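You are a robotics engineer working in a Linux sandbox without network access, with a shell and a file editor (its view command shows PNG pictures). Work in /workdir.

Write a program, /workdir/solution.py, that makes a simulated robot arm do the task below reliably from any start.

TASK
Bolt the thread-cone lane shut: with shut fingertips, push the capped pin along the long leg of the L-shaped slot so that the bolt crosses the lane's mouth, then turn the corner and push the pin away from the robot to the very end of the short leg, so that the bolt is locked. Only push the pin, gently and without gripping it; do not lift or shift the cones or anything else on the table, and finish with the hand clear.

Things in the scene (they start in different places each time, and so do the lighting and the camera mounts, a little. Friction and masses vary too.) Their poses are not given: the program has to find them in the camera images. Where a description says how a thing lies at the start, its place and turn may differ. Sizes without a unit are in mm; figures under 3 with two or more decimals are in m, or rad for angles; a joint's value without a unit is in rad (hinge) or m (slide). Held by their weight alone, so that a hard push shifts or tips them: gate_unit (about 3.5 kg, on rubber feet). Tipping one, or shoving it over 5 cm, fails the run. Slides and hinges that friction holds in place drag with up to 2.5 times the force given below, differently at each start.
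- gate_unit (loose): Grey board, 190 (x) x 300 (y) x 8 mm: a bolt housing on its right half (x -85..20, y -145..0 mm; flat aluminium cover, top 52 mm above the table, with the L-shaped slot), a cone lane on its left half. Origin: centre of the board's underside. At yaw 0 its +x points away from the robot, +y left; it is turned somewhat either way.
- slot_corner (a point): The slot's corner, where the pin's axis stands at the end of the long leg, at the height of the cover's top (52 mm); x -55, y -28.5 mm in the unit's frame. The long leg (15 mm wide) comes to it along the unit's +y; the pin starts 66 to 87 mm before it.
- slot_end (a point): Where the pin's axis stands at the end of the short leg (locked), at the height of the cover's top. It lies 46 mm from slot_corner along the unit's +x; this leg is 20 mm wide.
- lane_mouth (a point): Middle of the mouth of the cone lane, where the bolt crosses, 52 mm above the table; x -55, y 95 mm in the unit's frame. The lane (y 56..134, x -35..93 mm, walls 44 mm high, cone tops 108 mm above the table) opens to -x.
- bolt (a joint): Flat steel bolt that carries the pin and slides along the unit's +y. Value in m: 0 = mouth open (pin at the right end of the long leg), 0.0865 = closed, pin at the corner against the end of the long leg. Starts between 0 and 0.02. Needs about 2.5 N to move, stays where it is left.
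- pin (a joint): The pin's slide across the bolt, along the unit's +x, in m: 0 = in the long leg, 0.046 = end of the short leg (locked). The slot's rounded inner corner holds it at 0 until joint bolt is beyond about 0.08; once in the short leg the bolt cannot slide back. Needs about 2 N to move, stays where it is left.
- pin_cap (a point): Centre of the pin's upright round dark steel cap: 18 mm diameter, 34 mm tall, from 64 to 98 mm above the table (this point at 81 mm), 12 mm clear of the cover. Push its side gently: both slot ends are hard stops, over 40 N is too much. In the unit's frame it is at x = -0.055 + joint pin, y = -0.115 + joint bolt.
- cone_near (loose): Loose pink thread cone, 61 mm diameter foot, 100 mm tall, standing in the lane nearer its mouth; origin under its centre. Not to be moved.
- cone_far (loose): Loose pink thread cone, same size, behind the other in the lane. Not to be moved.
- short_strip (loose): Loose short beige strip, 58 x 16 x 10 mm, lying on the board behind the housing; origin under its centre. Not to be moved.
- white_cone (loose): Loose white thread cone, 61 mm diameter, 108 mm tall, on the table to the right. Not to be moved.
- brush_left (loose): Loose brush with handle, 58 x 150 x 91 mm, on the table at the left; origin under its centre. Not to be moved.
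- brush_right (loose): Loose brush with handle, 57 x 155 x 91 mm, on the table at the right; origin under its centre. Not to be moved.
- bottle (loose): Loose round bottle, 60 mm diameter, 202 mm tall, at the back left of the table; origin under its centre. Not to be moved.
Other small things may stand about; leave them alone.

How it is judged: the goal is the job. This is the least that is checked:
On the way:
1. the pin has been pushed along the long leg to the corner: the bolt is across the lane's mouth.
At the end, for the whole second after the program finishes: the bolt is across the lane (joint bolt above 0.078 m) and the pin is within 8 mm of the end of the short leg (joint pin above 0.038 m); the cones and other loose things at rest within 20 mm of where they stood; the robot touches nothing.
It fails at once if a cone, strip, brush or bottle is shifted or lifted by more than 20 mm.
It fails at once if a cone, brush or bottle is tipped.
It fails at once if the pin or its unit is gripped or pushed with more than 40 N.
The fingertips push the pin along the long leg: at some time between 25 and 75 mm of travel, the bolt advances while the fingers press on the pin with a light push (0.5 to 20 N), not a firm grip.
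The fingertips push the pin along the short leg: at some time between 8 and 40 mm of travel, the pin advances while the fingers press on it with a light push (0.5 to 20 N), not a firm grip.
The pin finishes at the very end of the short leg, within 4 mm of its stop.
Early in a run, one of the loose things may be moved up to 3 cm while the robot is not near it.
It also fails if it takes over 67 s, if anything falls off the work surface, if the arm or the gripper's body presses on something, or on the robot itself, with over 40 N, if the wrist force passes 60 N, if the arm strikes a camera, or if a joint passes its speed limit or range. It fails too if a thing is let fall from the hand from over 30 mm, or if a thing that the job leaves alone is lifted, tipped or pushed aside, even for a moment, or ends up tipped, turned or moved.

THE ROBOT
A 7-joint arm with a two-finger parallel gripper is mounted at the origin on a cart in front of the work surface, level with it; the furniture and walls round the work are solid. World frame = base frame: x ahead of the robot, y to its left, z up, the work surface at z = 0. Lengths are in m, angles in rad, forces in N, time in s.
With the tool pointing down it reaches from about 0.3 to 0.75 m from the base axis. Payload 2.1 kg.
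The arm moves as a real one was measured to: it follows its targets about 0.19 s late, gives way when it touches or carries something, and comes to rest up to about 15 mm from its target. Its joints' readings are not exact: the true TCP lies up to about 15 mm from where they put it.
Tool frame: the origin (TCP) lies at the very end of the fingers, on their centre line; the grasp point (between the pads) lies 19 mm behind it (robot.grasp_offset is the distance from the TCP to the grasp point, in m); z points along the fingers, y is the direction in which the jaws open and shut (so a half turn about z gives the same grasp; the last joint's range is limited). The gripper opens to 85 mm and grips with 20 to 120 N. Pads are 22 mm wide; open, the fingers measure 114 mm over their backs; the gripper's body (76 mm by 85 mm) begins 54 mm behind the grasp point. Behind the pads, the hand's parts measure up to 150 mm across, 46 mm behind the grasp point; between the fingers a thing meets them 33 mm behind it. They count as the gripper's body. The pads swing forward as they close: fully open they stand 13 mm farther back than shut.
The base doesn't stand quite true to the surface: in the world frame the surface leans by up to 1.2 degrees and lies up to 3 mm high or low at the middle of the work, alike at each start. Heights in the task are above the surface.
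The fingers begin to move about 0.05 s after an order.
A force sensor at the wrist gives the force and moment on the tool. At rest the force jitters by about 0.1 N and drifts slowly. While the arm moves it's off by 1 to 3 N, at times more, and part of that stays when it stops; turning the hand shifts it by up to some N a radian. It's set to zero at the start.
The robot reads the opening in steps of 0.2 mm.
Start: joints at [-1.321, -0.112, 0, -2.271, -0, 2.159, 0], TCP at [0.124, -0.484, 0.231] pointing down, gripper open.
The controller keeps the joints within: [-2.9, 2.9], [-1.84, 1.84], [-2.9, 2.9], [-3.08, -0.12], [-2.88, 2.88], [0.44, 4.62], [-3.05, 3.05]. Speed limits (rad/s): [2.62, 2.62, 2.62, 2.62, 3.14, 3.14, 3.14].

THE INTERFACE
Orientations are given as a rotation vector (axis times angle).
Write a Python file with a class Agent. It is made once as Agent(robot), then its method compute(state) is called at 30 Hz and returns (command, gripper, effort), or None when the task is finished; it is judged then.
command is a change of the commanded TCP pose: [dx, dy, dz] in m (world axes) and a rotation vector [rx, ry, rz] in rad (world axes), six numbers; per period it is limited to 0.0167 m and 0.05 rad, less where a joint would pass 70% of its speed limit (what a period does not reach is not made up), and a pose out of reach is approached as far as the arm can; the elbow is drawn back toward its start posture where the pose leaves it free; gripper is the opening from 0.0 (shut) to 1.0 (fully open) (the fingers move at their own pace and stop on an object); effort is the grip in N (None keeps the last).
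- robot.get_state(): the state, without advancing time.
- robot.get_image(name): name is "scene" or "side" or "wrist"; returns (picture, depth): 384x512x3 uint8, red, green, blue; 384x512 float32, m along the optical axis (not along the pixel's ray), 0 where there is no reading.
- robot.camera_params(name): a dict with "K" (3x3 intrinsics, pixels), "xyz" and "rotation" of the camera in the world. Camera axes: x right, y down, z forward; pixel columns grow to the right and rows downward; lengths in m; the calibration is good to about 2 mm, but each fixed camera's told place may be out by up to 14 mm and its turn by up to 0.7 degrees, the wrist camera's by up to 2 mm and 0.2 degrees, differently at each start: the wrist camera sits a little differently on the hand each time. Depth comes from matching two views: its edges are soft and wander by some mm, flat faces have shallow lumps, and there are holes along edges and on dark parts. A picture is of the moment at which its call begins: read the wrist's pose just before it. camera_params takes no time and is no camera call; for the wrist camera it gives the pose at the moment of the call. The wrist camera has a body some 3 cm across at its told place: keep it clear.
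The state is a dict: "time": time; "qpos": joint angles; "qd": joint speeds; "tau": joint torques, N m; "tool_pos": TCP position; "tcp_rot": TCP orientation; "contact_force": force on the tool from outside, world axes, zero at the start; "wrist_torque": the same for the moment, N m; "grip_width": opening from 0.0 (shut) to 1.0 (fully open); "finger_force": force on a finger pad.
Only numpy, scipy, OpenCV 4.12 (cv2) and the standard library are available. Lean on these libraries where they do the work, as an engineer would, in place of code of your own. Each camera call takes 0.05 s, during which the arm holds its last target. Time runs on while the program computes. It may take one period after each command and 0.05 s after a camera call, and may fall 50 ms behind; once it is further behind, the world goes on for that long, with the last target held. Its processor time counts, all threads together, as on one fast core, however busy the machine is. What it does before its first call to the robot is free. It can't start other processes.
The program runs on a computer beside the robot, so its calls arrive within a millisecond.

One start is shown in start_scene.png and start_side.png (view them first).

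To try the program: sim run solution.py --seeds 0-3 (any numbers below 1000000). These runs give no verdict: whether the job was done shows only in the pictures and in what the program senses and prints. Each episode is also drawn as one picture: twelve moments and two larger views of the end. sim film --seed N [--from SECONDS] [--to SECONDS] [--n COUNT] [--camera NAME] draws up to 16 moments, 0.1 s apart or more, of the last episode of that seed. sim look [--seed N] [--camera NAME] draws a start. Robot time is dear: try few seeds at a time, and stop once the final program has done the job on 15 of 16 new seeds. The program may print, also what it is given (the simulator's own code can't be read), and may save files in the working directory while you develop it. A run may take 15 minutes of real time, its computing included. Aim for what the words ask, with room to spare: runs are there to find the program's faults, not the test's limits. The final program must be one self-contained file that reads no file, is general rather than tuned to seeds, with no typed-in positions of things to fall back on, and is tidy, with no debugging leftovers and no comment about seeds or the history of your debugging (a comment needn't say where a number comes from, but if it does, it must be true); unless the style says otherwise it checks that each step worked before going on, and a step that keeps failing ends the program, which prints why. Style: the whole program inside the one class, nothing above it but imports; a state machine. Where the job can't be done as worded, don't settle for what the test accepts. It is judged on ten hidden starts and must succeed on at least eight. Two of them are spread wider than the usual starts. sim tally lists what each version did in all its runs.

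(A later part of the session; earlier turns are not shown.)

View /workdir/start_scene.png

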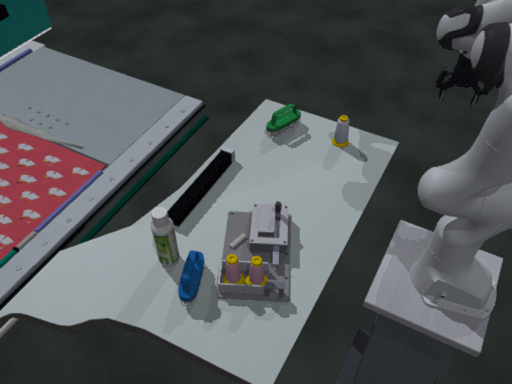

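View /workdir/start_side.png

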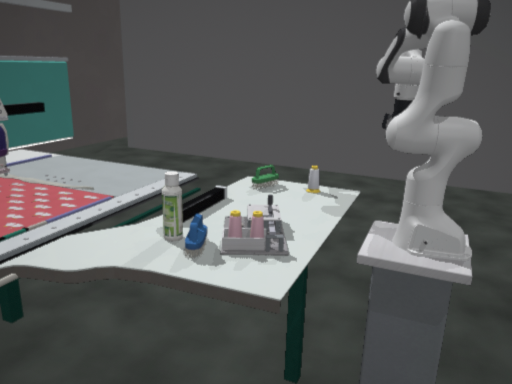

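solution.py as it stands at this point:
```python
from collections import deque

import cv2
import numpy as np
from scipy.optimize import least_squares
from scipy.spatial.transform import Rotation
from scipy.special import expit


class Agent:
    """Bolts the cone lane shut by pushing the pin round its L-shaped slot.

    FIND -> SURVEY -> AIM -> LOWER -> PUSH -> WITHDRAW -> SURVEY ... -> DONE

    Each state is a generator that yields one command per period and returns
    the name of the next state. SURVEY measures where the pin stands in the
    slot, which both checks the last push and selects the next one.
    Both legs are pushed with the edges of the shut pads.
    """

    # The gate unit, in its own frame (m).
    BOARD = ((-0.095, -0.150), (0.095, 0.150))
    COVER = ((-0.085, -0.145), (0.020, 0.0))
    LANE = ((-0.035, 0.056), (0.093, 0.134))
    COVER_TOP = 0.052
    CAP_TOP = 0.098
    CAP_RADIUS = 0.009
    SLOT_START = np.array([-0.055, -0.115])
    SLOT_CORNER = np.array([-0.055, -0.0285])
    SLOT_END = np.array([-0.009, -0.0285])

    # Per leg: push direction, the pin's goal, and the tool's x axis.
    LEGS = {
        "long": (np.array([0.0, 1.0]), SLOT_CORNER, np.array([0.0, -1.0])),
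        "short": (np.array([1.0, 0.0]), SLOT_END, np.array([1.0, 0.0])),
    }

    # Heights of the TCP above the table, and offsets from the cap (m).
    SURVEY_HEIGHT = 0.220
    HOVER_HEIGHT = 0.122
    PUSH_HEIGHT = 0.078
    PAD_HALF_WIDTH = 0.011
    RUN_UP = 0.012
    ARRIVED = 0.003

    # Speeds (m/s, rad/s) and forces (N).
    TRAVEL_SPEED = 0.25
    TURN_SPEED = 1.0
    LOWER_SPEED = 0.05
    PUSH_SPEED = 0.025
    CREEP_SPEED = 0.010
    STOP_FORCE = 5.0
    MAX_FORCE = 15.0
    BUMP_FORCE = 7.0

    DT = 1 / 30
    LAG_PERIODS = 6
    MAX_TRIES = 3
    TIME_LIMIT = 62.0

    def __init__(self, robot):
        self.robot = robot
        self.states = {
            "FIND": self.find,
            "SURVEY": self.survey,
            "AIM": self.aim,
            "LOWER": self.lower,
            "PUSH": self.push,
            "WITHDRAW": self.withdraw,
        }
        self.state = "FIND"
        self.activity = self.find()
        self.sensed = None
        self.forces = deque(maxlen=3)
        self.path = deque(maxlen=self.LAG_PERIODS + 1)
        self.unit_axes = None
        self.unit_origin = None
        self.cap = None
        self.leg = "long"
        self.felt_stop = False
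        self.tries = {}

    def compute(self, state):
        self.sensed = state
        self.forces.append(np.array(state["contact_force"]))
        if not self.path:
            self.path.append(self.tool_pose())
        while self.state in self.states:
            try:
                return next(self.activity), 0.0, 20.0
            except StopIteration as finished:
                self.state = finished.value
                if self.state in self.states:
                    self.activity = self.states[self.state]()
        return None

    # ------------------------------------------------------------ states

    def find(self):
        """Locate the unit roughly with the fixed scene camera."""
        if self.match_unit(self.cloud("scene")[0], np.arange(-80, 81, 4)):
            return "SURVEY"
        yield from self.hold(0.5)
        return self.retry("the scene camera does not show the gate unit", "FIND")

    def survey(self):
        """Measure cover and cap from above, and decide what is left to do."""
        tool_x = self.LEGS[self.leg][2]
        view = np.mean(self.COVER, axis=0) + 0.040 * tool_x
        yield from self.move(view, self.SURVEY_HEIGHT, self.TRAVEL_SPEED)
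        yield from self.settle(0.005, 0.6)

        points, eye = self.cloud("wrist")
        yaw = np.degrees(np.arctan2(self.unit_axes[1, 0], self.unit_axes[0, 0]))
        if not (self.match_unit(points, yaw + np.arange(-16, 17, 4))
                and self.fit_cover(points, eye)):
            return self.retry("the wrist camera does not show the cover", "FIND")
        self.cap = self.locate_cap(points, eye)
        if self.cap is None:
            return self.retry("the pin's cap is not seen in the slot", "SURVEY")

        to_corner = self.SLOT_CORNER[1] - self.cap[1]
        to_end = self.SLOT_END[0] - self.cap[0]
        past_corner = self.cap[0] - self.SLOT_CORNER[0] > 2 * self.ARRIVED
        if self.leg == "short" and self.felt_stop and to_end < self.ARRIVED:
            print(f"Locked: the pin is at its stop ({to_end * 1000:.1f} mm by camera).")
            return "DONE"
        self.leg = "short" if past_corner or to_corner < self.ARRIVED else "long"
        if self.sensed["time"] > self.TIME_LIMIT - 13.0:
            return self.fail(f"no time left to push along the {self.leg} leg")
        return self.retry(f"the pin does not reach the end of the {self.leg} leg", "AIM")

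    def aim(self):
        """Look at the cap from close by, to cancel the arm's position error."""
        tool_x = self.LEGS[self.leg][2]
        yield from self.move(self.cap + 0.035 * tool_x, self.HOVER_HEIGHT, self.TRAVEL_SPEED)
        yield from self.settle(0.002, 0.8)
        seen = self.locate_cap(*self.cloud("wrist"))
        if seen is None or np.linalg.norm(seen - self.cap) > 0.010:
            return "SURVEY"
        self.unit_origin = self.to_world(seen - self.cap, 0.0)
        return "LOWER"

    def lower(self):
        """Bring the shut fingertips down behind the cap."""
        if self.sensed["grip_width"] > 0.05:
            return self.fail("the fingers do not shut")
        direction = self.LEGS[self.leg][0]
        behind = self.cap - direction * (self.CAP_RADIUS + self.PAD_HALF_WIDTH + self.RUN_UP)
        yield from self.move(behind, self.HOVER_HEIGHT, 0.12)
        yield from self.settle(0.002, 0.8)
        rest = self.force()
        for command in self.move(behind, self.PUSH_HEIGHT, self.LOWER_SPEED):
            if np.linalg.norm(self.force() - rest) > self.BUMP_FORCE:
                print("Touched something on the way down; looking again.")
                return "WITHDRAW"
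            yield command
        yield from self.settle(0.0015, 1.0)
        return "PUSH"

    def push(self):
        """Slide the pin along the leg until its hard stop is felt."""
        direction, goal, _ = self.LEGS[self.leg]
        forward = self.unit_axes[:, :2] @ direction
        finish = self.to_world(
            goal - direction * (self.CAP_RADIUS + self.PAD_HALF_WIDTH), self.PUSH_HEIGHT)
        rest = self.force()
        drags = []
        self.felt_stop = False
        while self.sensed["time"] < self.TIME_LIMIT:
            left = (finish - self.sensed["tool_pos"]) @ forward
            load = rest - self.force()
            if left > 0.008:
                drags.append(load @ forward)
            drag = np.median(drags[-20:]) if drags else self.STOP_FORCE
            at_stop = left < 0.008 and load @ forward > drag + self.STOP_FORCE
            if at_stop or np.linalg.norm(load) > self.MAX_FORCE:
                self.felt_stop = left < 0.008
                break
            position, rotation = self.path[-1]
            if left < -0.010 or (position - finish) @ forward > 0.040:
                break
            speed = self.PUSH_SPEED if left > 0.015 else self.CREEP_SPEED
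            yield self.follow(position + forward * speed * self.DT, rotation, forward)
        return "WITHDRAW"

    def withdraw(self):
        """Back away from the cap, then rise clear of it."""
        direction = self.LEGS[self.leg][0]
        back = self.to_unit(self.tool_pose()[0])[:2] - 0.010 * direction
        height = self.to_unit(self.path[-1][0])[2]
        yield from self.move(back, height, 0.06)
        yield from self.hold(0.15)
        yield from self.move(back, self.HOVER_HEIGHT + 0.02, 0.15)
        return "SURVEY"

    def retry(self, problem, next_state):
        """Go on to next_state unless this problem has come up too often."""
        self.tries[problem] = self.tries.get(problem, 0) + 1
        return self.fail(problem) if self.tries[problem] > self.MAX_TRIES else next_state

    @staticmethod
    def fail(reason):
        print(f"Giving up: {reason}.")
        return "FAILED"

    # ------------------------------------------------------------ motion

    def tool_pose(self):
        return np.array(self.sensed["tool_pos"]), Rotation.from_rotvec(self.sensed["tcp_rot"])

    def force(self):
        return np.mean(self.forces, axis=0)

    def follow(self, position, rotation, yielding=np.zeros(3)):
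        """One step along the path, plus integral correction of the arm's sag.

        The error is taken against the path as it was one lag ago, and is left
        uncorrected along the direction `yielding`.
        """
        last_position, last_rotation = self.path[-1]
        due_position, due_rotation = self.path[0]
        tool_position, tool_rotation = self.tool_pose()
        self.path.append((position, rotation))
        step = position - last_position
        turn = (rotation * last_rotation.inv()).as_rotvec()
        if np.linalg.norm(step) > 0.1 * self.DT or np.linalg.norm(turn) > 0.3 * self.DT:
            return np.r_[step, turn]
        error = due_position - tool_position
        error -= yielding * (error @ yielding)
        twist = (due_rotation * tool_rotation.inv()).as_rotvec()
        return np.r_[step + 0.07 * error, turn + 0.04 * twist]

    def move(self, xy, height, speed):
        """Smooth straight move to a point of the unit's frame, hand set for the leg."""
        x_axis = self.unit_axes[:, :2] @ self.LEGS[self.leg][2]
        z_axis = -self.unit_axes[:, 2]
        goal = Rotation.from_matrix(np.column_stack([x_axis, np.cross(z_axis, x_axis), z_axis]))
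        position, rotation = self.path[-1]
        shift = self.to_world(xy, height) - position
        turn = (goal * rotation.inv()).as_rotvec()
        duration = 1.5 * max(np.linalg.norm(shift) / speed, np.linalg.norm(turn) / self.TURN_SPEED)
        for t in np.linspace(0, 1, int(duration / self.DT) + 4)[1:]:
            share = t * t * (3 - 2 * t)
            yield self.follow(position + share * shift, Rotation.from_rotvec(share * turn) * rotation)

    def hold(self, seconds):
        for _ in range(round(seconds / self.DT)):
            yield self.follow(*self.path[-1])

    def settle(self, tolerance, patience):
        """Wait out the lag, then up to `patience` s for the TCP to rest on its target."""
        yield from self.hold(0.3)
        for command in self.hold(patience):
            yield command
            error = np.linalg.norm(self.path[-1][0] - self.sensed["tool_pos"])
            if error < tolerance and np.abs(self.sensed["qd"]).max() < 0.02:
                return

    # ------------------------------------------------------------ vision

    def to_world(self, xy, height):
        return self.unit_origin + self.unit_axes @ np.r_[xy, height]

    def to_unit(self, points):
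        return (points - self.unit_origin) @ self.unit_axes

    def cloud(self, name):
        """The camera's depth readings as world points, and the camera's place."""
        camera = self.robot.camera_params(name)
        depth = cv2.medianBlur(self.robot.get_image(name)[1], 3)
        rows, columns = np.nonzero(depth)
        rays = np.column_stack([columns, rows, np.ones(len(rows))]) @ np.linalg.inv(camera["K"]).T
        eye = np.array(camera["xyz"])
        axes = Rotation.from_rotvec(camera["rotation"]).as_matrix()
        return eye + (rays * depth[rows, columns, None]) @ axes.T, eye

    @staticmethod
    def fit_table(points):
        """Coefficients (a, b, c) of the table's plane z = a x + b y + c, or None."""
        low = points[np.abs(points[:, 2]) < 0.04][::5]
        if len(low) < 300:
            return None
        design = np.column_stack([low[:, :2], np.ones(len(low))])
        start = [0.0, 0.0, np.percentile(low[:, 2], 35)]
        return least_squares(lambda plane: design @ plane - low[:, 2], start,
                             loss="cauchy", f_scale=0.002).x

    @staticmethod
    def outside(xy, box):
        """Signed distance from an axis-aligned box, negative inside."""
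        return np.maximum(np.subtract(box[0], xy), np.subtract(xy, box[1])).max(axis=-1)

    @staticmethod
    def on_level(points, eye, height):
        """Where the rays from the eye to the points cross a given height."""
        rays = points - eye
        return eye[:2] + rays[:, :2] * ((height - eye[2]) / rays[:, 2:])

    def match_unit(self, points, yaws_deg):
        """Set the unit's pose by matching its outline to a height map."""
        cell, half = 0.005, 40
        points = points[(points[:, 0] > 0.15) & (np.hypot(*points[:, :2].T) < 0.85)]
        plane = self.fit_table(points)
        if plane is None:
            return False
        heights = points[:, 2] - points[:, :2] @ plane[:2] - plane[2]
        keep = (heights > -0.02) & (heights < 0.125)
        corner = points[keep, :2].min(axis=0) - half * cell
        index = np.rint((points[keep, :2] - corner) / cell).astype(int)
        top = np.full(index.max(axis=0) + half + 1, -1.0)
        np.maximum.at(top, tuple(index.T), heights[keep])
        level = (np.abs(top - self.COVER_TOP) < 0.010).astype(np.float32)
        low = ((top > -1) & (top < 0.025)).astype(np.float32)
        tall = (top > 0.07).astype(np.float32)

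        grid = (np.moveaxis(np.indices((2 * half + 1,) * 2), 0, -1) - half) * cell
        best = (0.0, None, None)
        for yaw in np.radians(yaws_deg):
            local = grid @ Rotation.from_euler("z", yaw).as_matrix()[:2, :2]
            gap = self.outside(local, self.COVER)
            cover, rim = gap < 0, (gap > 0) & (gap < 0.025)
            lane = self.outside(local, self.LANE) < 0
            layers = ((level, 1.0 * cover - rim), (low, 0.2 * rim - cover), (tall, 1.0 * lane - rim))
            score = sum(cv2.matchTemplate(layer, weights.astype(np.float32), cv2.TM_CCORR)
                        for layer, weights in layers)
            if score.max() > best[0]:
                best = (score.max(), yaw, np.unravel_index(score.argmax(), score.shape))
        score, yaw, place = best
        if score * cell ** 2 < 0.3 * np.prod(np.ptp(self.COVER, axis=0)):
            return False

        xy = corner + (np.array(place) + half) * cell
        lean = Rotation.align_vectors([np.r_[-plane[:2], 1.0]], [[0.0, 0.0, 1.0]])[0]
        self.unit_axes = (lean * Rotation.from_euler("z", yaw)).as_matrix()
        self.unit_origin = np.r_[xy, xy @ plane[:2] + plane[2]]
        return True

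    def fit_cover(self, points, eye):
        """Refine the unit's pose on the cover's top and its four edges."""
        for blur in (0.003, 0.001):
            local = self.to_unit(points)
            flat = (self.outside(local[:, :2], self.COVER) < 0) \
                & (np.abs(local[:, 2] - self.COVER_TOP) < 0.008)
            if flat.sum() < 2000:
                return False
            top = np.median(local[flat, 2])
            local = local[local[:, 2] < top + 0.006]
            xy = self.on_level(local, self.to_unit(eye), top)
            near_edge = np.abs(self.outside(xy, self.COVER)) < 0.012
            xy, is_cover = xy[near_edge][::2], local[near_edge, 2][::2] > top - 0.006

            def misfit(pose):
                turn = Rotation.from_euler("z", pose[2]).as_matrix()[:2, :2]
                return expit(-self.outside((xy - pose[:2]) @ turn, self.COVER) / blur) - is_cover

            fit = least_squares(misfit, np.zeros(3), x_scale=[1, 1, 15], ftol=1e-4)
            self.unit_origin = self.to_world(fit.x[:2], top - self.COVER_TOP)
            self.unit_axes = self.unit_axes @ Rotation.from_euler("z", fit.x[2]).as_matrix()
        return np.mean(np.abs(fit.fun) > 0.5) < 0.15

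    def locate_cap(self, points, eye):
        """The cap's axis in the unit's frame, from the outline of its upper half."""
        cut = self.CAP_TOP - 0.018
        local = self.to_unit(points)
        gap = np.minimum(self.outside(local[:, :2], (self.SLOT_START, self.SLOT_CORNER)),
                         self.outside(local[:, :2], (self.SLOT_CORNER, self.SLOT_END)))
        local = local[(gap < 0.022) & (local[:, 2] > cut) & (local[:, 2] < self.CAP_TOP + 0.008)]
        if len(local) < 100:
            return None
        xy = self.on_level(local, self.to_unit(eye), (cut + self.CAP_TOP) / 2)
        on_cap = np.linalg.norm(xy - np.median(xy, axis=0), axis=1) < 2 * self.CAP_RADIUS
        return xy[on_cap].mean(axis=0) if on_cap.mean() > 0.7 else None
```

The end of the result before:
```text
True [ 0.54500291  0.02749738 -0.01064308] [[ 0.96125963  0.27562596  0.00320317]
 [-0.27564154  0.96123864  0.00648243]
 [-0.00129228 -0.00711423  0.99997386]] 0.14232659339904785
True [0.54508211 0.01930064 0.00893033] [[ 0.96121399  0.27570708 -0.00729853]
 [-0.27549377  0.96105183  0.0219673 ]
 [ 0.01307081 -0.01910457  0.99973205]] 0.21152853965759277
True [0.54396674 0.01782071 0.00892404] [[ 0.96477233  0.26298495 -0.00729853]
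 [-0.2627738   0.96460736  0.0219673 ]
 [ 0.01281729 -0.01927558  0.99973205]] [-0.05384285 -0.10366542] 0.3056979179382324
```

```bash
cd /workdir; cat solution.py dbg_tail.py > dbg.py; sim run dbg.py --seeds 1-2
```

```text
seed 1: ran (34.62 s, 0.48 s of it while the program computed)
  peaks (forces smoothed over 0.04 s; joint_speed as a share of its limit): {'wrist_N': 12.76, 'joint_speed': 0.27}
  printed:
       cap SURVEY [ -54.6 -102.2] origin [541.7  16.5   7.5] yaw -15.0 n [-0.007  0.025]
       cap AIM [ -56.3 -100.9] origin [541.7  16.5   7.5] yaw -15.0 n [-0.007  0.025]
    15.9 PUSH->WITHDRAW long left -4.2 lat -1.4..0.0 z 77.8..78.9 drag 3.6 fend 8.6 flat 2.0 stop True
       cap SURVEY [-54.8 -28. ] origin [542.1  16.9   7.9] yaw -15.0 n [-0.007  0.023]
       cap AIM [-52.5 -25.8] origin [542.1  16.9   7.9] yaw -15.0 n [-0.007  0.023]
    30.0 PUSH->WITHDRAW short left 1.0 lat -0.5..1.1 z 77.7..78.7 drag 3.7 fend 8.7 flat 2.7 stop True
       cap SURVEY [ -9.1 -28.4] origin [545.2  16.7   7.9] yaw -15.1 n [-0.007  0.021]
    Locked: the pin is at its stop (0.1 mm by camera).
    33.1 SURVEY->DONE short 
seed 2: ran (34.97 s, 0.5 s of it while the program computed)
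  peaks (forces smoothed over 0.04 s; joint_speed as a share of its limit): {'wrist_N': 12.66, 'joint_speed': 0.27}
  printed:
       cap SURVEY [ -54.9 -101.6] origin [562.5  18.    7.1] yaw -3.4 n [-0.01   0.023]
       cap AIM [ -56.4 -100.3] origin [562.5  18.    7.1] yaw -3.4 n [-0.01   0.023]
    15.5 PUSH->WITHDRAW long left -4.4 lat -2.6..1.2 z 77.1..78.4 drag 3.0 fend 7.9 flat 3.7 stop True
       cap SURVEY [-54.7 -28.3] origin [562.7  17.6   7.4] yaw -3.4 n [-0.01   0.023]
       cap AIM [-53.9 -23.2] origin [562.7  17.6   7.4] yaw -3.4 n [-0.01   0.023]
    30.4 PUSH->WITHDRAW short left 1.3 lat -0.4..0.3 z 77.8..78.7 drag 4.2 fend 9.1 flat 1.7 stop True
       cap SURVEY [ -8.3 -28.3] origin [563.8  21.7   7.5] yaw -3.1 n [-0.006  0.019]
    Locked: the pin is at its stop (-0.7 mm by camera).
    33.5 SURVEY->DONE short 
seed 1 drawn, picture: /workdir/pics/film_3_1.png
seed 2 drawn, picture: /workdir/pics/film_3_2.png
2 run
```

View /workdir/pics/film_3_2.png

```bash
cd /workdir; cat > v3.py <<'E'
import pickle,sys,glob,cv2,numpy as np
from scipy.spatial.transform import Rotation as R
fs=sorted(glob.glob('d/r_*'));F,L=pickle.load(open(fs[int(sys.argv[1])],'rb'))
ims=[]
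for f in F:
    im=cv2.convertScaleAbs(f['im'][...,::-1],alpha=1.3);im=cv2.resize(im,None,fx=1.25,fy=1.25)
    def pr(x):
        c=R.from_rotvec(f['p']['rotation']).inv().apply(f['o']+np.array(x)@f['axes'].T-f['p']['xyz']);u=c@f['p']['K'].T;return (((u[:,:2]/u[:,2:]+.5)*1.25-.5)*16).astype(np.int32)
    if 'o' in f:
        cv2.polylines(im,[pr([[-.085,-.145,.052],[.02,-.145,.052],[.02,0,.052],[-.085,0,.052]])],True,(0,255,0),1,cv2.LINE_AA,4)
        if f['cap'] is not None:
            a=np.linspace(0,6.28,30);cv2.polylines(im,[pr(np.c_[f['cap'][0]+.009*np.cos(a),f['cap'][1]+.009*np.sin(a),a*0+.098])],True,(0,0,255),1,cv2.LINE_AA,4)
    cv2.putText(im,f['state'],(5,20),0,.7,(255,0,0),2);ims.append(im)
while len(ims)%3: ims.append(ims[0]*0)
cv2.imwrite('v.png',np.vstack([np.hstack(ims[i:i+3]) for i in range(0,len(ims),3)]))
if len(sys.argv)>2:
  for l in [l for l in L if l['state'] in('PUSH','WITHDRAW')][::4]: print('%.1f'%l['t'],l['state'],(l['u']*1000).round(1),(l['ref']*1000).round(1),l['f'].round(1),round(l['ff'],1))
E
python3 v3.py -1 x
```

View /workdir/v.png

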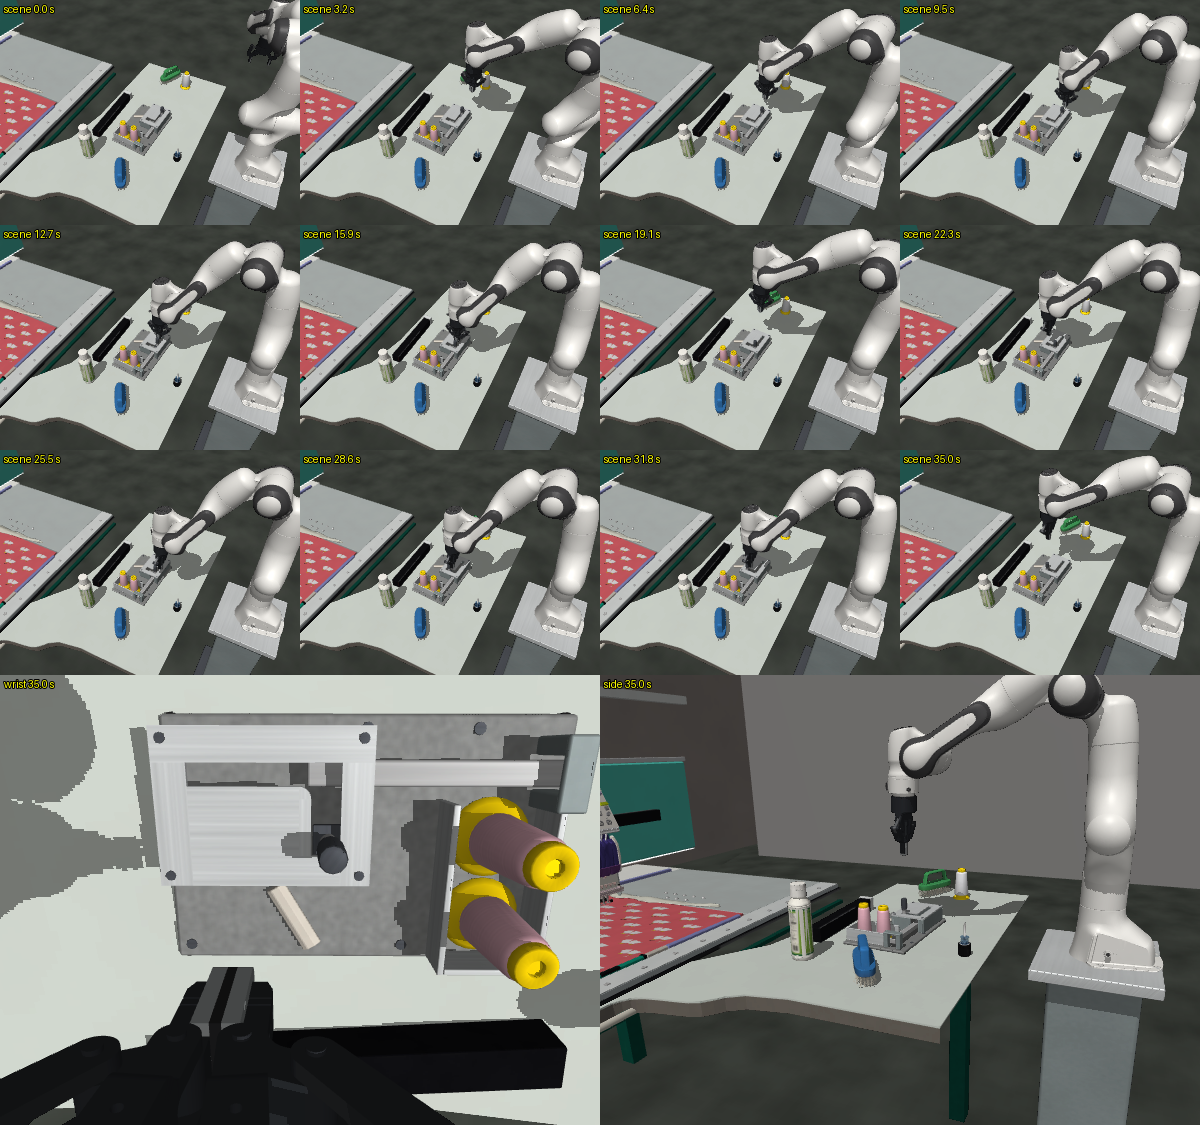

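```text
9.6 PUSH [ -56.3 -133.5   77.5] [ -54.9 -132.7   78. ] [ 0.1 -0.6  0.1] 0.0
9.8 PUSH [ -55.6 -133.4   77.9] [ -54.9 -129.4   78. ] [-0.1 -0.6  0. ] 0.0
9.9 PUSH [ -55.1 -131.8   78.1] [ -54.9 -126.1   78. ] [-0.1 -0.8 -0. ] 0.0
10.0 PUSH [ -54.6 -128.5   78.2] [ -54.9 -122.7   78. ] [-0.2  0.   0.6] 0.0
10.2 PUSH [ -54.1 -124.8   78.3] [ -54.9 -119.4   78. ] [-0.1 -0.4  0.1] 0.0
10.3 PUSH [ -53.6 -121.3   78.4] [ -54.9 -116.1   78. ] [ 0.2 -0.5 -0.3] 0.0
10.4 PUSH [ -53.2 -118.2   78.4] [ -54.9 -112.7   78. ] [-0.7 -2.6  0.2] 1.4
10.6 PUSH [ -53.2 -117.9   78.4] [ -54.9 -109.4   78. ] [-1.1 -2.8  0.4] 1.3
10.7 PUSH [ -53.1 -117.4   78.4] [ -54.9 -106.1   78. ] [-1.4 -2.9  0.9] 1.4
10.8 PUSH [ -53.  -115.2   78.4] [ -54.9 -102.7   78. ] [-2.6 -3.8  1.9] 1.5
11.0 PUSH [ -52.8 -111.9   78.3] [-54.9 -99.4  78. ] [-2.2 -3.   2.4] 1.5
11.1 PUSH [ -52.7 -108.3   78.2] [-54.9 -96.1  78. ] [-2.9 -3.1  2.6] 1.5
11.2 PUSH [ -52.6 -104.9   78.1] [-54.9 -92.7  78. ] [-2.1 -3.6  2.8] 1.5
11.4 PUSH [ -52.5 -101.6   78. ] [-54.9 -89.4  78. ] [-1.8 -4.   2.5] 1.5
11.5 PUSH [-52.4 -98.3  77.9] [-54.9 -86.1  78. ] [-1.5 -3.2  2.6] 1.5
11.6 PUSH [-52.4 -95.   77.8] [-54.9 -82.7  78. ] [-1.5 -3.2  2.5] 1.5
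11.8 PUSH [-52.4 -91.6  77.7] [-54.9 -79.4  78. ] [-0.9 -3.2  3.1] 1.5
11.9 PUSH [-52.3 -88.3  77.7] [-54.9 -76.1  78. ] [-0.6 -3.2  3.1] 1.5
12.0 PUSH [-52.3 -85.   77.6] [-54.9 -72.7  78. ] [-0.6 -3.2  2.8] 1.4
12.2 PUSH [-52.3 -81.6  77.6] [-54.9 -69.4  78. ] [-0.2 -3.   2.6] 1.5
12.3 PUSH [-52.3 -78.2  77.5] [-54.9 -66.1  78. ] [ 0.1 -3.2  3.2] 1.5
12.4 PUSH [-52.3 -74.9  77.5] [-54.9 -62.7  78. ] [ 0.5 -3.4  3.1] 1.5
12.6 PUSH [-52.4 -71.5  77.6] [-54.9 -59.4  78. ] [ 1.1 -3.2  2.1] 1.5
12.7 PUSH [-52.4 -68.2  77.6] [-54.9 -56.1  78. ] [ 1.3 -3.6  2.7] 1.5
12.8 PUSH [-52.4 -64.8  77.6] [-54.9 -52.7  78. ] [ 1.8 -2.4  2.2] 1.4
13.0 PUSH [-52.5 -61.4  77.7] [-54.9 -50.9  78. ] [ 2.3 -3.4  1.5] 1.4
13.1 PUSH [-52.5 -58.4  77.7] [-54.9 -49.6  78. ] [ 3.  -3.   1.2] 1.4
13.2 PUSH [-52.6 -56.4  77.7] [-54.9 -48.2  78. ] [ 2.7 -3.   1. ] 1.4
13.4 PUSH [-53.2 -55.   77.5] [-54.9 -46.9  78. ] [ 2.9 -3.2  0.7] 1.4
13.5 PUSH [-53.9 -53.7  77.3] [-54.9 -45.6  78. ] [ 2.8 -3.   0.9] 1.4
13.6 PUSH [-54.5 -52.3  77.1] [-54.9 -44.2  78. ] [ 3.  -3.3  0.7] 1.4
13.8 PUSH [-54.7 -50.9  77.1] [-54.9 -42.9  78. ] [ 3.2 -3.1  0.3] 1.4
13.9 PUSH [-54.7 -49.6  77.1] [-54.9 -41.6  78. ] [ 3.1 -3.1  0.3] 1.4
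14.0 PUSH [-54.7 -48.3  77.2] [-54.9 -40.2  78. ] [ 2.9 -3.2 -0. ] 1.4
14.2 PUSH [-54.8 -46.9  77.2] [-54.9 -38.9  78. ] [ 3.2 -3.1  0.1] 1.5
14.3 PUSH [-54.8 -45.6  77.2] [-54.9 -37.6  78. ] [ 3.5 -2.8 -0.5] 1.5
14.4 PUSH [-54.8 -44.4  77.2] [-54.9 -36.2  78. ] [ 3.5 -5.1 -0.3] 2.8
14.6 PUSH [-54.9 -44.4  77.3] [-54.9 -34.9  78. ] [ 3.1 -4.4 -0.6] 2.2
14.7 PUSH [-54.9 -44.4  77.3] [-54.9 -33.6  78. ] [ 3.4 -4.7 -0.5] 2.4
14.8 PUSH [-54.9 -44.3  77.3] [-54.9 -32.2  78. ] [ 3.2 -5.5 -0.7] 2.7
15.0 PUSH [-54.9 -44.2  77.3] [-54.9 -30.9  78. ] [ 3.1 -6.2 -0.7] 3.0
15.1 PUSH [-54.9 -44.2  77.3] [-54.9 -29.6  78. ] [ 3.  -6.6 -0.8] 3.3
15.2 PUSH [-54.9 -44.1  77.3] [-54.9 -28.2  78. ] [ 3.  -7.2 -0.8] 3.6
15.4 PUSH [-54.9 -44.1  77.3] [-54.9 -26.9  78. ] [ 3.  -7.7 -0.9] 3.9
15.6 WITHDRAW [-54.9 -44.   77.3] [-54.9 -26.8  78. ] [ 3.  -8.7 -0.9] 4.3
15.7 WITHDRAW [-54.9 -43.9  77.3] [-54.9 -30.9  78. ] [ 3.1 -9.6 -1. ] 4.8
15.8 WITHDRAW [-54.9 -43.9  77.4] [-54.9 -37.4  78. ] [ 3.1 -9.5 -1.1] 4.8
16.0 WITHDRAW [-54.9 -44.   77.4] [-54.9 -44.6  78. ] [ 3.2 -8.5 -1.1] 4.3
16.1 WITHDRAW [-54.9 -44.2  77.4] [-54.9 -50.7  78. ] [ 3.1 -6.8 -1.3] 3.5
16.2 WITHDRAW [-54.9 -44.3  77.4] [-54.9 -53.9  78. ] [ 3.2 -5.2 -1.4] 2.6
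16.4 WITHDRAW [-54.9 -44.4  77.4] [-54.9 -54.   78. ] [ 3.3 -3.9 -1.6] 1.9
16.5 WITHDRAW [-54.9 -44.5  77.4] [-54.9 -54.   81.2] [ 3.  -3.2 -1.4] 1.5
16.6 WITHDRAW [-55.5 -44.6  77.9] [-54.9 -54.   93.3] [ 0.9 -1.6 -1.4] 0.8
16.8 WITHDRAW [-56.2 -44.8  81.4] [-54.9 -54.  110. ] [-1.  -1.6 -0.9] 0.3
16.9 WITHDRAW [-57.1 -44.8  92.3] [-54.9 -54.  126.7] [-0.7 -1.4  0.5] 0.2
17.0 WITHDRAW [-58.3 -44.1 109.9] [-54.9 -54.  138.8] [ 1.4 -0.   0.1] 0.0
26.2 PUSH [-86.3 -27.9  77.8] [-85.9 -28.3  78. ] [-0.2  0.6  0.2] 0.0
26.4 PUSH [-86.2 -28.   77.8] [-82.6 -28.3  78. ] [-0.2  0.5  0.1] 0.0
26.5 PUSH [-85.9 -28.   77.9] [-79.2 -28.3  78. ] [-0.1  0.6  0.1] 0.0
26.6 PUSH [-85.4 -28.2  78. ] [-75.9 -28.3  78. ] [-0.3  0.5  0.1] 0.0
26.8 PUSH [-83.1 -28.3  78.5] [-72.6 -28.3  78. ] [-0.2  0.4  0.6] 0.0
26.9 PUSH [-79.6 -28.2  78.7] [-69.2 -28.3  78. ] [-0.8  0.6 -0.2] 0.0
27.1 PUSH [-76.2 -28.1  78.4] [-65.9 -28.3  78. ] [-4.2  0.6  4.1] 2.1
27.2 PUSH [-75.1 -28.1  78.4] [-62.6 -28.3  78. ] [-4.6  0.4  3.2] 2.1
27.3 PUSH [-73.4 -28.1  78.3] [-59.2 -28.3  78. ] [-4.4  0.6  2.8] 2.2
27.4 PUSH [-70.3 -28.1  78.3] [-55.9 -28.3  78. ] [-5.3  0.2  2.7] 2.2
27.6 PUSH [-66.8 -28.1  78.3] [-52.6 -28.3  78. ] [-4.6 -0.1  2.7] 2.2
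27.7 PUSH [-63.4 -28.2  78.2] [-49.2 -28.3  78. ] [-4.5  0.7  3.5] 2.2
27.9 PUSH [-60.  -28.2  78.2] [-45.9 -28.3  78. ] [-5.2 -0.2  3. ] 2.2
28.0 PUSH [-56.7 -28.3  78.2] [-42.6 -28.3  78. ] [-4.2  0.2  3.2] 2.2
28.1 PUSH [-53.3 -28.3  78.2] [-39.2 -28.3  78. ] [-4.9 -0.1  3.5] 2.2
28.2 PUSH [-50.  -28.4  78.2] [-35.9 -28.3  78. ] [-3.8 -0.3  3.1] 2.2
28.4 PUSH [-46.7 -28.4  78.1] [-32.6 -28.3  78. ] [-4.4  0.1  3.7] 2.2
28.5 PUSH [-43.4 -28.4  78.1] [-29.7 -28.3  78. ] [-4.1  0.2  3.1] 2.2
28.6 PUSH [-40.2 -28.5  78. ] [-28.4 -28.3  78. ] [-4.1 -0.4  3.3] 2.2
28.8 PUSH [-37.6 -28.5  78. ] [-27.1 -28.3  78. ] [-4.1 -0.1  3.5] 2.2
28.9 PUSH [-35.8 -28.5  78. ] [-25.7 -28.3  78. ] [-4.5 -0.1  3.3] 2.2
29.1 PUSH [-34.5 -28.5  78. ] [-24.4 -28.3  78. ] [-4.1 -0.8  3.4] 2.2
29.2 PUSH [-33.2 -28.5  78. ] [-23.1 -28.3  78. ] [-4.6 -0.7  3.6] 2.2
29.3 PUSH [-32.  -28.5  78. ] [-21.7 -28.3  78. ] [-4.4 -0.7  2.9] 2.2
29.4 PUSH [-30.7 -28.5  78. ] [-20.4 -28.3  78. ] [-4.2 -0.7  3.5] 2.2
29.6 PUSH [-30.5 -28.6  78. ] [-19.1 -28.3  78. ] [-5.6 -0.8  3.8] 2.7
29.7 PUSH [-30.5 -28.6  78. ] [-17.7 -28.3  78. ] [-6.4 -0.6  4.3] 3.0
29.9 PUSH [-30.4 -28.6  78.1] [-16.4 -28.3  78. ] [-6.9 -0.8  4.3] 3.4
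30.0 PUSH [-30.4 -28.6  78.1] [-15.1 -28.3  78. ] [-7.5 -1.1  4.6] 3.7
30.1 PUSH [-30.4 -28.7  78.1] [-13.7 -28.3  78. ] [-8.1 -1.   4.9] 4.0
30.2 PUSH [-30.3 -28.7  78.1] [-12.4 -28.3  78. ] [-8.8 -0.8  5.2] 4.3
30.4 PUSH [-30.3 -28.7  78.1] [-11.1 -28.3  78. ] [-9.2 -1.   5.3] 4.6
30.6 WITHDRAW [-30.2 -28.7  78.1] [-13.2 -28.3  78. ] [-9.9 -1.1  5.5] 4.9
30.7 WITHDRAW [-30.1 -28.7  78.2] [-18.6 -28.4  78. ] [-11.2  -1.1   6.2] 5.5
30.8 WITHDRAW [-30.1 -28.7  78.2] [-25.6 -28.5  78. ] [-11.2  -1.1   6.3] 5.5
31.0 WITHDRAW [-30.1 -28.7  78.2] [-32.7 -28.6  78. ] [-11.2  -1.2   6.4] 5.6
31.1 WITHDRAW [-30.2 -28.7  78.1] [-38.1 -28.6  78. ] [-10.6  -1.2   6.9] 5.3
31.2 WITHDRAW [-30.3 -28.7  78. ] [-40.2 -28.7  78. ] [-9.5 -1.3  8. ] 4.8
31.4 WITHDRAW [-30.5 -28.7  78. ] [-40.2 -28.7  78. ] [-8.2 -1.2  7.8] 4.2
31.5 WITHDRAW [-30.5 -28.7  78. ] [-40.2 -28.7  83.6] [-7.2 -1.2  7.2] 3.7
31.6 WITHDRAW [-30.7 -28.7  78.2] [-40.2 -28.7  97.2] [-4.4 -1.1  2.1] 2.2
31.8 WITHDRAW [-30.5 -28.5  79.2] [-40.2 -28.7 114.4] [-3.8 -0.9 -3.8] 1.9
31.9 WITHDRAW [-30.2 -27.6  83.5] [-40.2 -28.7 130.3] [-5.   0.7 -4.9] 2.1
32.0 WITHDRAW [-29.2 -26.3  95.9] [-40.2 -28.7 140.5] [-1.6  1.5 -1.8] 0.0
```

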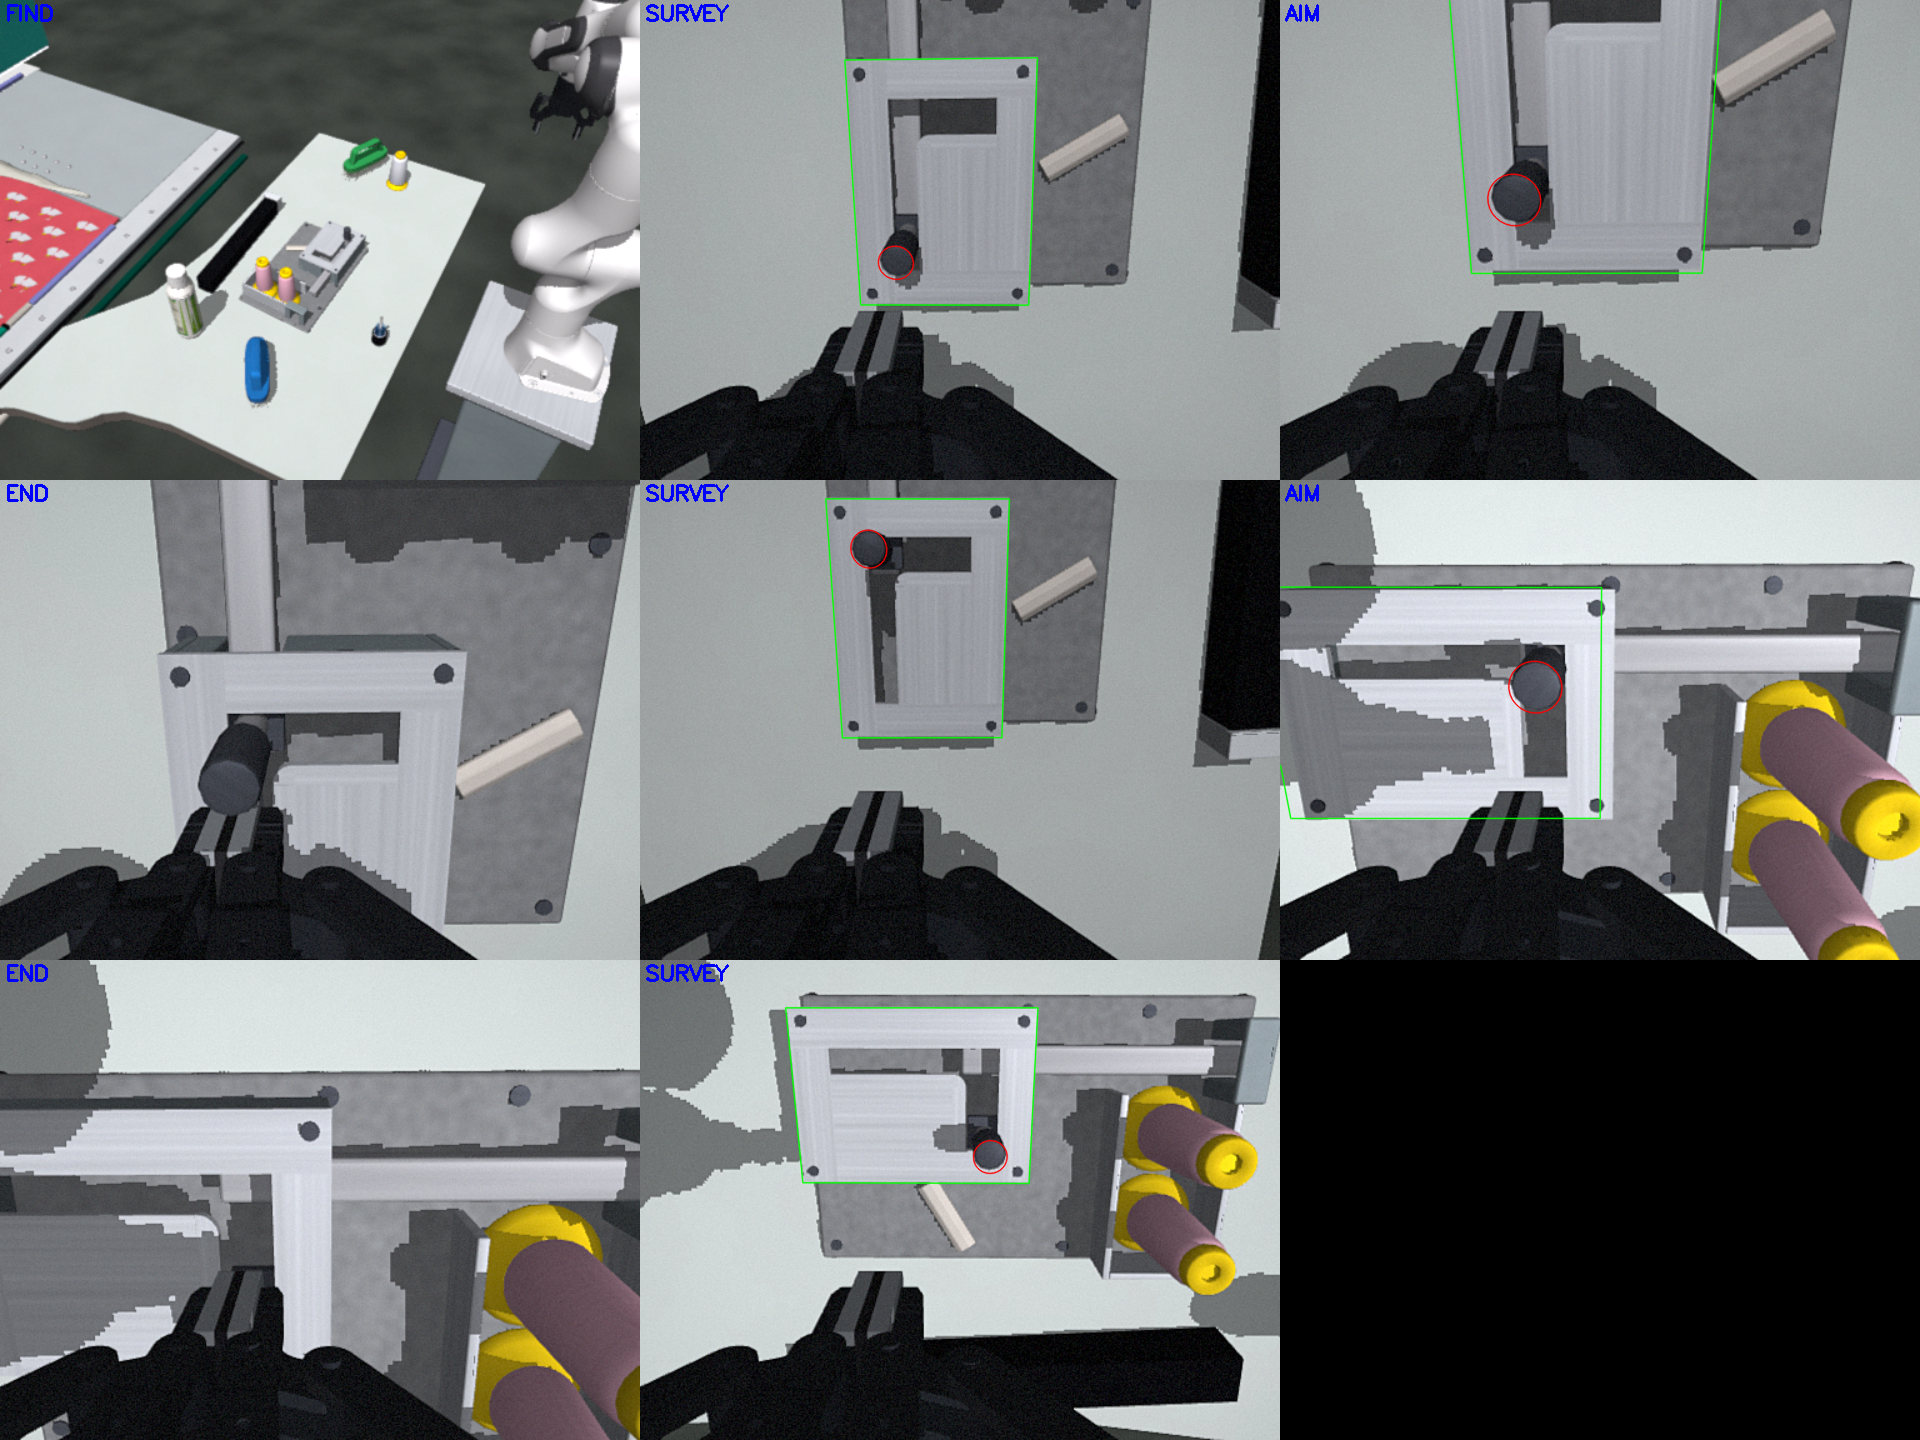

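```bash
cd /workdir; python3 - <<'E'
s=open('solution.py').read()
def rep(a,b):
    global s
    assert s.count(a)==1,a
    s=s.replace(a,b)
rep("    BOARD = ((-0.095, -0.150), (0.095, 0.150))\n","")
rep("    ARRIVED = 0.003\n","    ARRIVED = 0.003\n    END_ZONE = 0.012\n")
rep("    STOP_FORCE = 5.0\n    MAX_FORCE = 15.0\n","    STOP_FORCE = 9.5\n    MAX_FORCE = 16.0\n")
rep("    CREEP_SPEED = 0.010\n","    CREEP_SPEED = 0.012\n    BACK_SPEED = 0.04\n")
rep("TIME_LIMIT = 62.0","DEADLINE = 60.0\n    TIME_PER_TRY = 10.0")
rep("+ 0.040 * tool_x","+ 0.028 * tool_x")
rep("self.TIME_LIMIT - 13.0","self.DEADLINE - self.TIME_PER_TRY")
rep('''        return self.retry(f"the pin does not reach the end of the {self.leg} leg", "AIM")
''','''        return "AIM"
''')
rep('''> 0.010:
            return "SURVEY"
''','''> 0.012:
            return self.retry("the cap is not where the survey put it", "SURVEY")
''')
rep('''        return "LOWER"
''','''        return self.retry(f"the pin does not reach the end of the {self.leg} leg", "LOWER")
''')
rep('''                print("Touched something on the way down; looking again.")
                return "WITHDRAW"
''','''                yield from self.move(behind, self.HOVER_HEIGHT, self.TRAVEL_SPEED)
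                return self.retry("the fingers touch something on the way down", "SURVEY")
''')
a=s.index("        drags = []\n");b=s.index("    def retry(")
s=s[:a]+'''        self.felt_stop = False
        while self.sensed["time"] < self.DEADLINE:
            position, rotation = self.path[-1]
            left = (finish - self.sensed["tool_pos"]) @ forward
            load = rest - self.force()
            self.felt_stop = left < self.END_ZONE and load @ forward > self.STOP_FORCE
            jammed = np.linalg.norm(load) > self.MAX_FORCE
            overran = left < -self.END_ZONE or (position - finish) @ forward > 0.050
            if self.felt_stop or jammed or overran:
                break
            speed = self.PUSH_SPEED if left > self.END_ZONE else self.CREEP_SPEED
            yield self.follow(position + forward * speed * self.DT, rotation, forward)
        return "WITHDRAW"

    def withdraw(self):
        """Back away until the fingers have left the cap, then rise clear of it."""
        forward = self.unit_axes[:, :2] @ self.LEGS[self.leg][0]
        contact = self.tool_pose()[0]
        while (contact - self.sensed["tool_pos"]) @ forward < 0.004:
            position, rotation = self.path[-1]
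            if (contact - position) @ forward > 0.040:
                return self.fail("the hand does not come away from the pin")
            yield self.follow(position - forward * self.BACK_SPEED * self.DT, rotation, forward)
        yield from self.move(self.to_unit(self.path[-1][0])[:2], self.HOVER_HEIGHT + 0.02, 0.2)
        return "SURVEY"

'''+s[b:]
open('solution.py','w').write(s)
E
cat solution.py dbg_tail.py > dbg.py; sim run dbg.py --seeds 3-6; python3 v3.py -1 x | grep WITHDRAW
```

```text
seed 3: ran (33.93 s, 0.47 s of it while the program computed)
  peaks (forces smoothed over 0.04 s; joint_speed as a share of its limit): {'wrist_N': 11.31, 'joint_speed': 0.28}
  printed:
       cap SURVEY [ -53.9 -101.4] origin [566.9   4.3   8.9] yaw 7.5 n [-0.007  0.025]
       cap AIM [-55.8 -99.8] origin [566.9   4.3   8.9] yaw 7.5 n [-0.007  0.025]
    15.3 PUSH->WITHDRAW long left -3.1 lat -4.1..1.2 z 77.1..78.4 drag 3.0 fend 9.5 flat 4.5 stop True
       cap SURVEY [-55.6 -28.3] origin [566.4   4.8   9.3] yaw 7.8 n [-0.007  0.024]
       cap AIM [-54.4 -25.2] origin [566.4   4.8   9.3] yaw 7.8 n [-0.007  0.024]
    29.3 PUSH->WITHDRAW short left 0.1 lat -0.6..0.9 z 77.8..78.6 drag 3.9 fend 9.7 flat 0.9 stop True
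       cap SURVEY [ -9.6 -28.6] origin [567.3   5.8   9.4] yaw 7.5 n [-0.007  0.023]
    Locked: the pin is at its stop (0.6 mm by camera).
    32.4 SURVEY->DONE short 
seed 4: ran (33.67 s, 0.5 s of it while the program computed)
  peaks (forces smoothed over 0.04 s; joint_speed as a share of its limit): {'wrist_N': 12.06, 'joint_speed': 0.27}
  printed:
       cap SURVEY [-55.2 -95.2] origin [510.9  29.8   6.6] yaw 5.9 n [-0.007  0.024]
       cap AIM [-56.1 -94.6] origin [510.9  29.8   6.6] yaw 5.9 n [-0.007  0.024]
    15.1 PUSH->WITHDRAW long left -4.1 lat -3.7..0.9 z 77.4..78.4 drag 4.0 fend 9.6 flat 5.7 stop True
       cap SURVEY [-55.2 -29. ] origin [511.1  30.2   6.6] yaw 5.7 n [-0.007  0.023]
       cap AIM [-54.5 -25.7] origin [511.1  30.2   6.6] yaw 5.7 n [-0.007  0.023]
    29.1 PUSH->WITHDRAW short left 0.1 lat -1.6..0.3 z 77.5..78.7 drag 3.3 fend 9.5 flat 2.8 stop True
       cap SURVEY [ -9.3 -28.4] origin [511.1  31.6   6.7] yaw 5.9 n [-0.007  0.021]
    Locked: the pin is at its stop (0.3 mm by camera).
    32.2 SURVEY->DONE short 
seed 5: ran (33.81 s, 0.54 s of it while the program computed)
  peaks (forces smoothed over 0.04 s; joint_speed as a share of its limit): {'wrist_N': 11.62, 'joint_speed': 0.27}
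  printed:
       cap SURVEY [ -54.5 -104.6] origin [505.4 -74.2   6.2] yaw 1.2 n [-0.005  0.026]
       cap AIM [ -56.1 -102.9] origin [505.4 -74.2   6.2] yaw 1.2 n [-0.005  0.026]
    14.9 PUSH->WITHDRAW long left -2.0 lat -4.6..0.9 z 77.6..78.4 drag 5.5 fend 9.6 flat 6.4 stop True
       cap SURVEY [-55.2 -27.9] origin [505.4 -73.4   6.5] yaw 1.2 n [-0.006  0.025]
       cap AIM [-55.9 -26.2] origin [505.4 -73.4   6.5] yaw 1.2 n [-0.006  0.025]
    29.1 PUSH->WITHDRAW short left -1.2 lat -2.6..-0.4 z 76.8..78.6 drag 2.8 fend 9.6 flat 3.9 stop True
       cap SURVEY [ -8.7 -28.6] origin [504.  -72.5   6.7] yaw 1.1 n [-0.004  0.022]
    Locked: the pin is at its stop (-0.3 mm by camera).
    32.3 SURVEY->DONE short 
seed 6: ran (34.52 s, 0.52 s of it while the program computed)
  peaks (forces smoothed over 0.04 s; joint_speed as a share of its limit): {'wrist_N': 11.62, 'joint_speed': 0.28}
  printed:
       cap SURVEY [ -55.2 -106.4] origin [518.3 -97.5  10. ] yaw 8.8 n [-0.004  0.027]
       cap AIM [ -56.4 -105.1] origin [518.3 -97.5  10. ] yaw 8.8 n [-0.004  0.027]
    15.1 PUSH->WITHDRAW long left -3.8 lat -4.5..0.8 z 75.2..79.0 drag 4.6 fend 9.7 flat 4.6 stop True
       cap SURVEY [-55.1 -28.9] origin [517.4 -97.2  10.1] yaw 9.0 n [-0.004  0.027]
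       cap AIM [-54.  -24.6] origin [517.4 -97.2  10.1] yaw 9.0 n [-0.004  0.027]
    29.9 PUSH->WITHDRAW short left -0.2 lat -3.6..0.0 z 77.0..78.5 drag 3.7 fend 9.4 flat 5.2 stop True
       cap SURVEY [ -9.3 -28.6] origin [518.  -94.8  10.5] yaw 8.8 n [-0.005  0.025]
    Locked: the pin is at its stop (0.3 mm by camera).
    33.0 SURVEY->DONE short 
seed 3 drawn, picture: /workdir/pics/film_7_3.png
seed 4 drawn, picture: /workdir/pics/film_7_4.png
seed 5 drawn, picture: /workdir/pics/film_7_5.png
seed 6 drawn, picture: /workdir/pics/film_7_6.png
4 run
14.9 WITHDRAW [-54.3 -46.4  78.4] [-54.5 -19.   78. ] [ 6.2 -9.6 -0.6] 4.9
15.0 WITHDRAW [-54.3 -46.4  78.4] [-54.5 -24.4  78. ] [ 6.2 -9.5 -0.6] 5.0
15.2 WITHDRAW [-54.3 -46.6  78.4] [-54.5 -29.7  78. ] [ 6.6 -6.8 -0.5] 3.5
15.3 WITHDRAW [-54.5 -46.9  78.3] [-54.5 -35.   78. ] [ 4.5 -4.1  1.1] 2.0
15.4 WITHDRAW [-57.8 -47.1  76.5] [-54.5 -40.4  78. ] [ 1.6 -1.5  0.7] 0.8
15.6 WITHDRAW [-63.  -47.1  73.3] [-54.5 -45.7  78. ] [-0.2  0.2 -0.8] 0.0
15.7 WITHDRAW [-65.6 -49.   72.1] [-54.5 -51.   78. ] [ 0.8 -0.1 -0.6] 0.0
15.8 WITHDRAW [-66.4 -52.6  72.2] [-54.5 -52.4  83.3] [ 0.6 -0.5 -0.4] 0.0
16.0 WITHDRAW [-64.5 -55.7  74. ] [-54.5 -52.4 101.6] [-0.3 -0.6 -0.3] 0.0
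16.1 WITHDRAW [-61.9 -57.1  81.7] [-54.5 -52.4 123.7] [ 0.2 -0.3 -0.7] 0.0
16.2 WITHDRAW [-59.8 -58.8  99.3] [-54.5 -52.4 139.6] [ 0.7 -0.5 -1.3] 0.0
29.1 WITHDRAW [-27.8 -28.4  77.1] [ -5.  -27.9  78. ] [-10.4  -5.    1.8] 4.8
29.3 WITHDRAW [-27.8 -28.4  77.1] [-10.3 -27.9  78. ] [-10.7  -5.    2. ] 5.0
29.5 WITHDRAW [-27.9 -28.3  77. ] [-15.7 -27.9  78. ] [-10.4  -5.    2.5] 4.8
29.6 WITHDRAW [-28.  -28.3  76.9] [-21.  -27.9  78. ] [-8.8 -5.2  4. ] 4.1
29.7 WITHDRAW [-28.4 -28.2  77. ] [-26.3 -27.9  78. ] [-4.9 -4.8  0.9] 2.1
29.9 WITHDRAW [-28.6 -27.9  76.8] [-31.7 -27.9  78. ] [-2.9 -3.6  0.3] 1.1
30.0 WITHDRAW [-28.7 -25.3  76.7] [-37.  -27.9  78. ] [-0.2 -1.1  0.2] 0.0
30.1 WITHDRAW [-30.6 -22.4  77. ] [-42.3 -27.9  78. ] [-0.5 -0.4 -0.2] 0.0
30.3 WITHDRAW [-35.1 -21.4  77.5] [-43.7 -27.9  83.3] [-0.2 -0.9  0.6] 0.0
30.4 WITHDRAW [-39.  -21.4  79.2] [-43.7 -27.9 101.6] [-1.6 -0.4 -0.5] 0.0
30.5 WITHDRAW [-37.2 -22.8  87.3] [-43.7 -27.9 123.7] [-0.3 -0.8 -0.6] 0.0
30.7 WITHDRAW [-37.  -23.8 103.7] [-43.7 -27.9 139.6] [ 0.  -0.2 -0.3] 0.0
```

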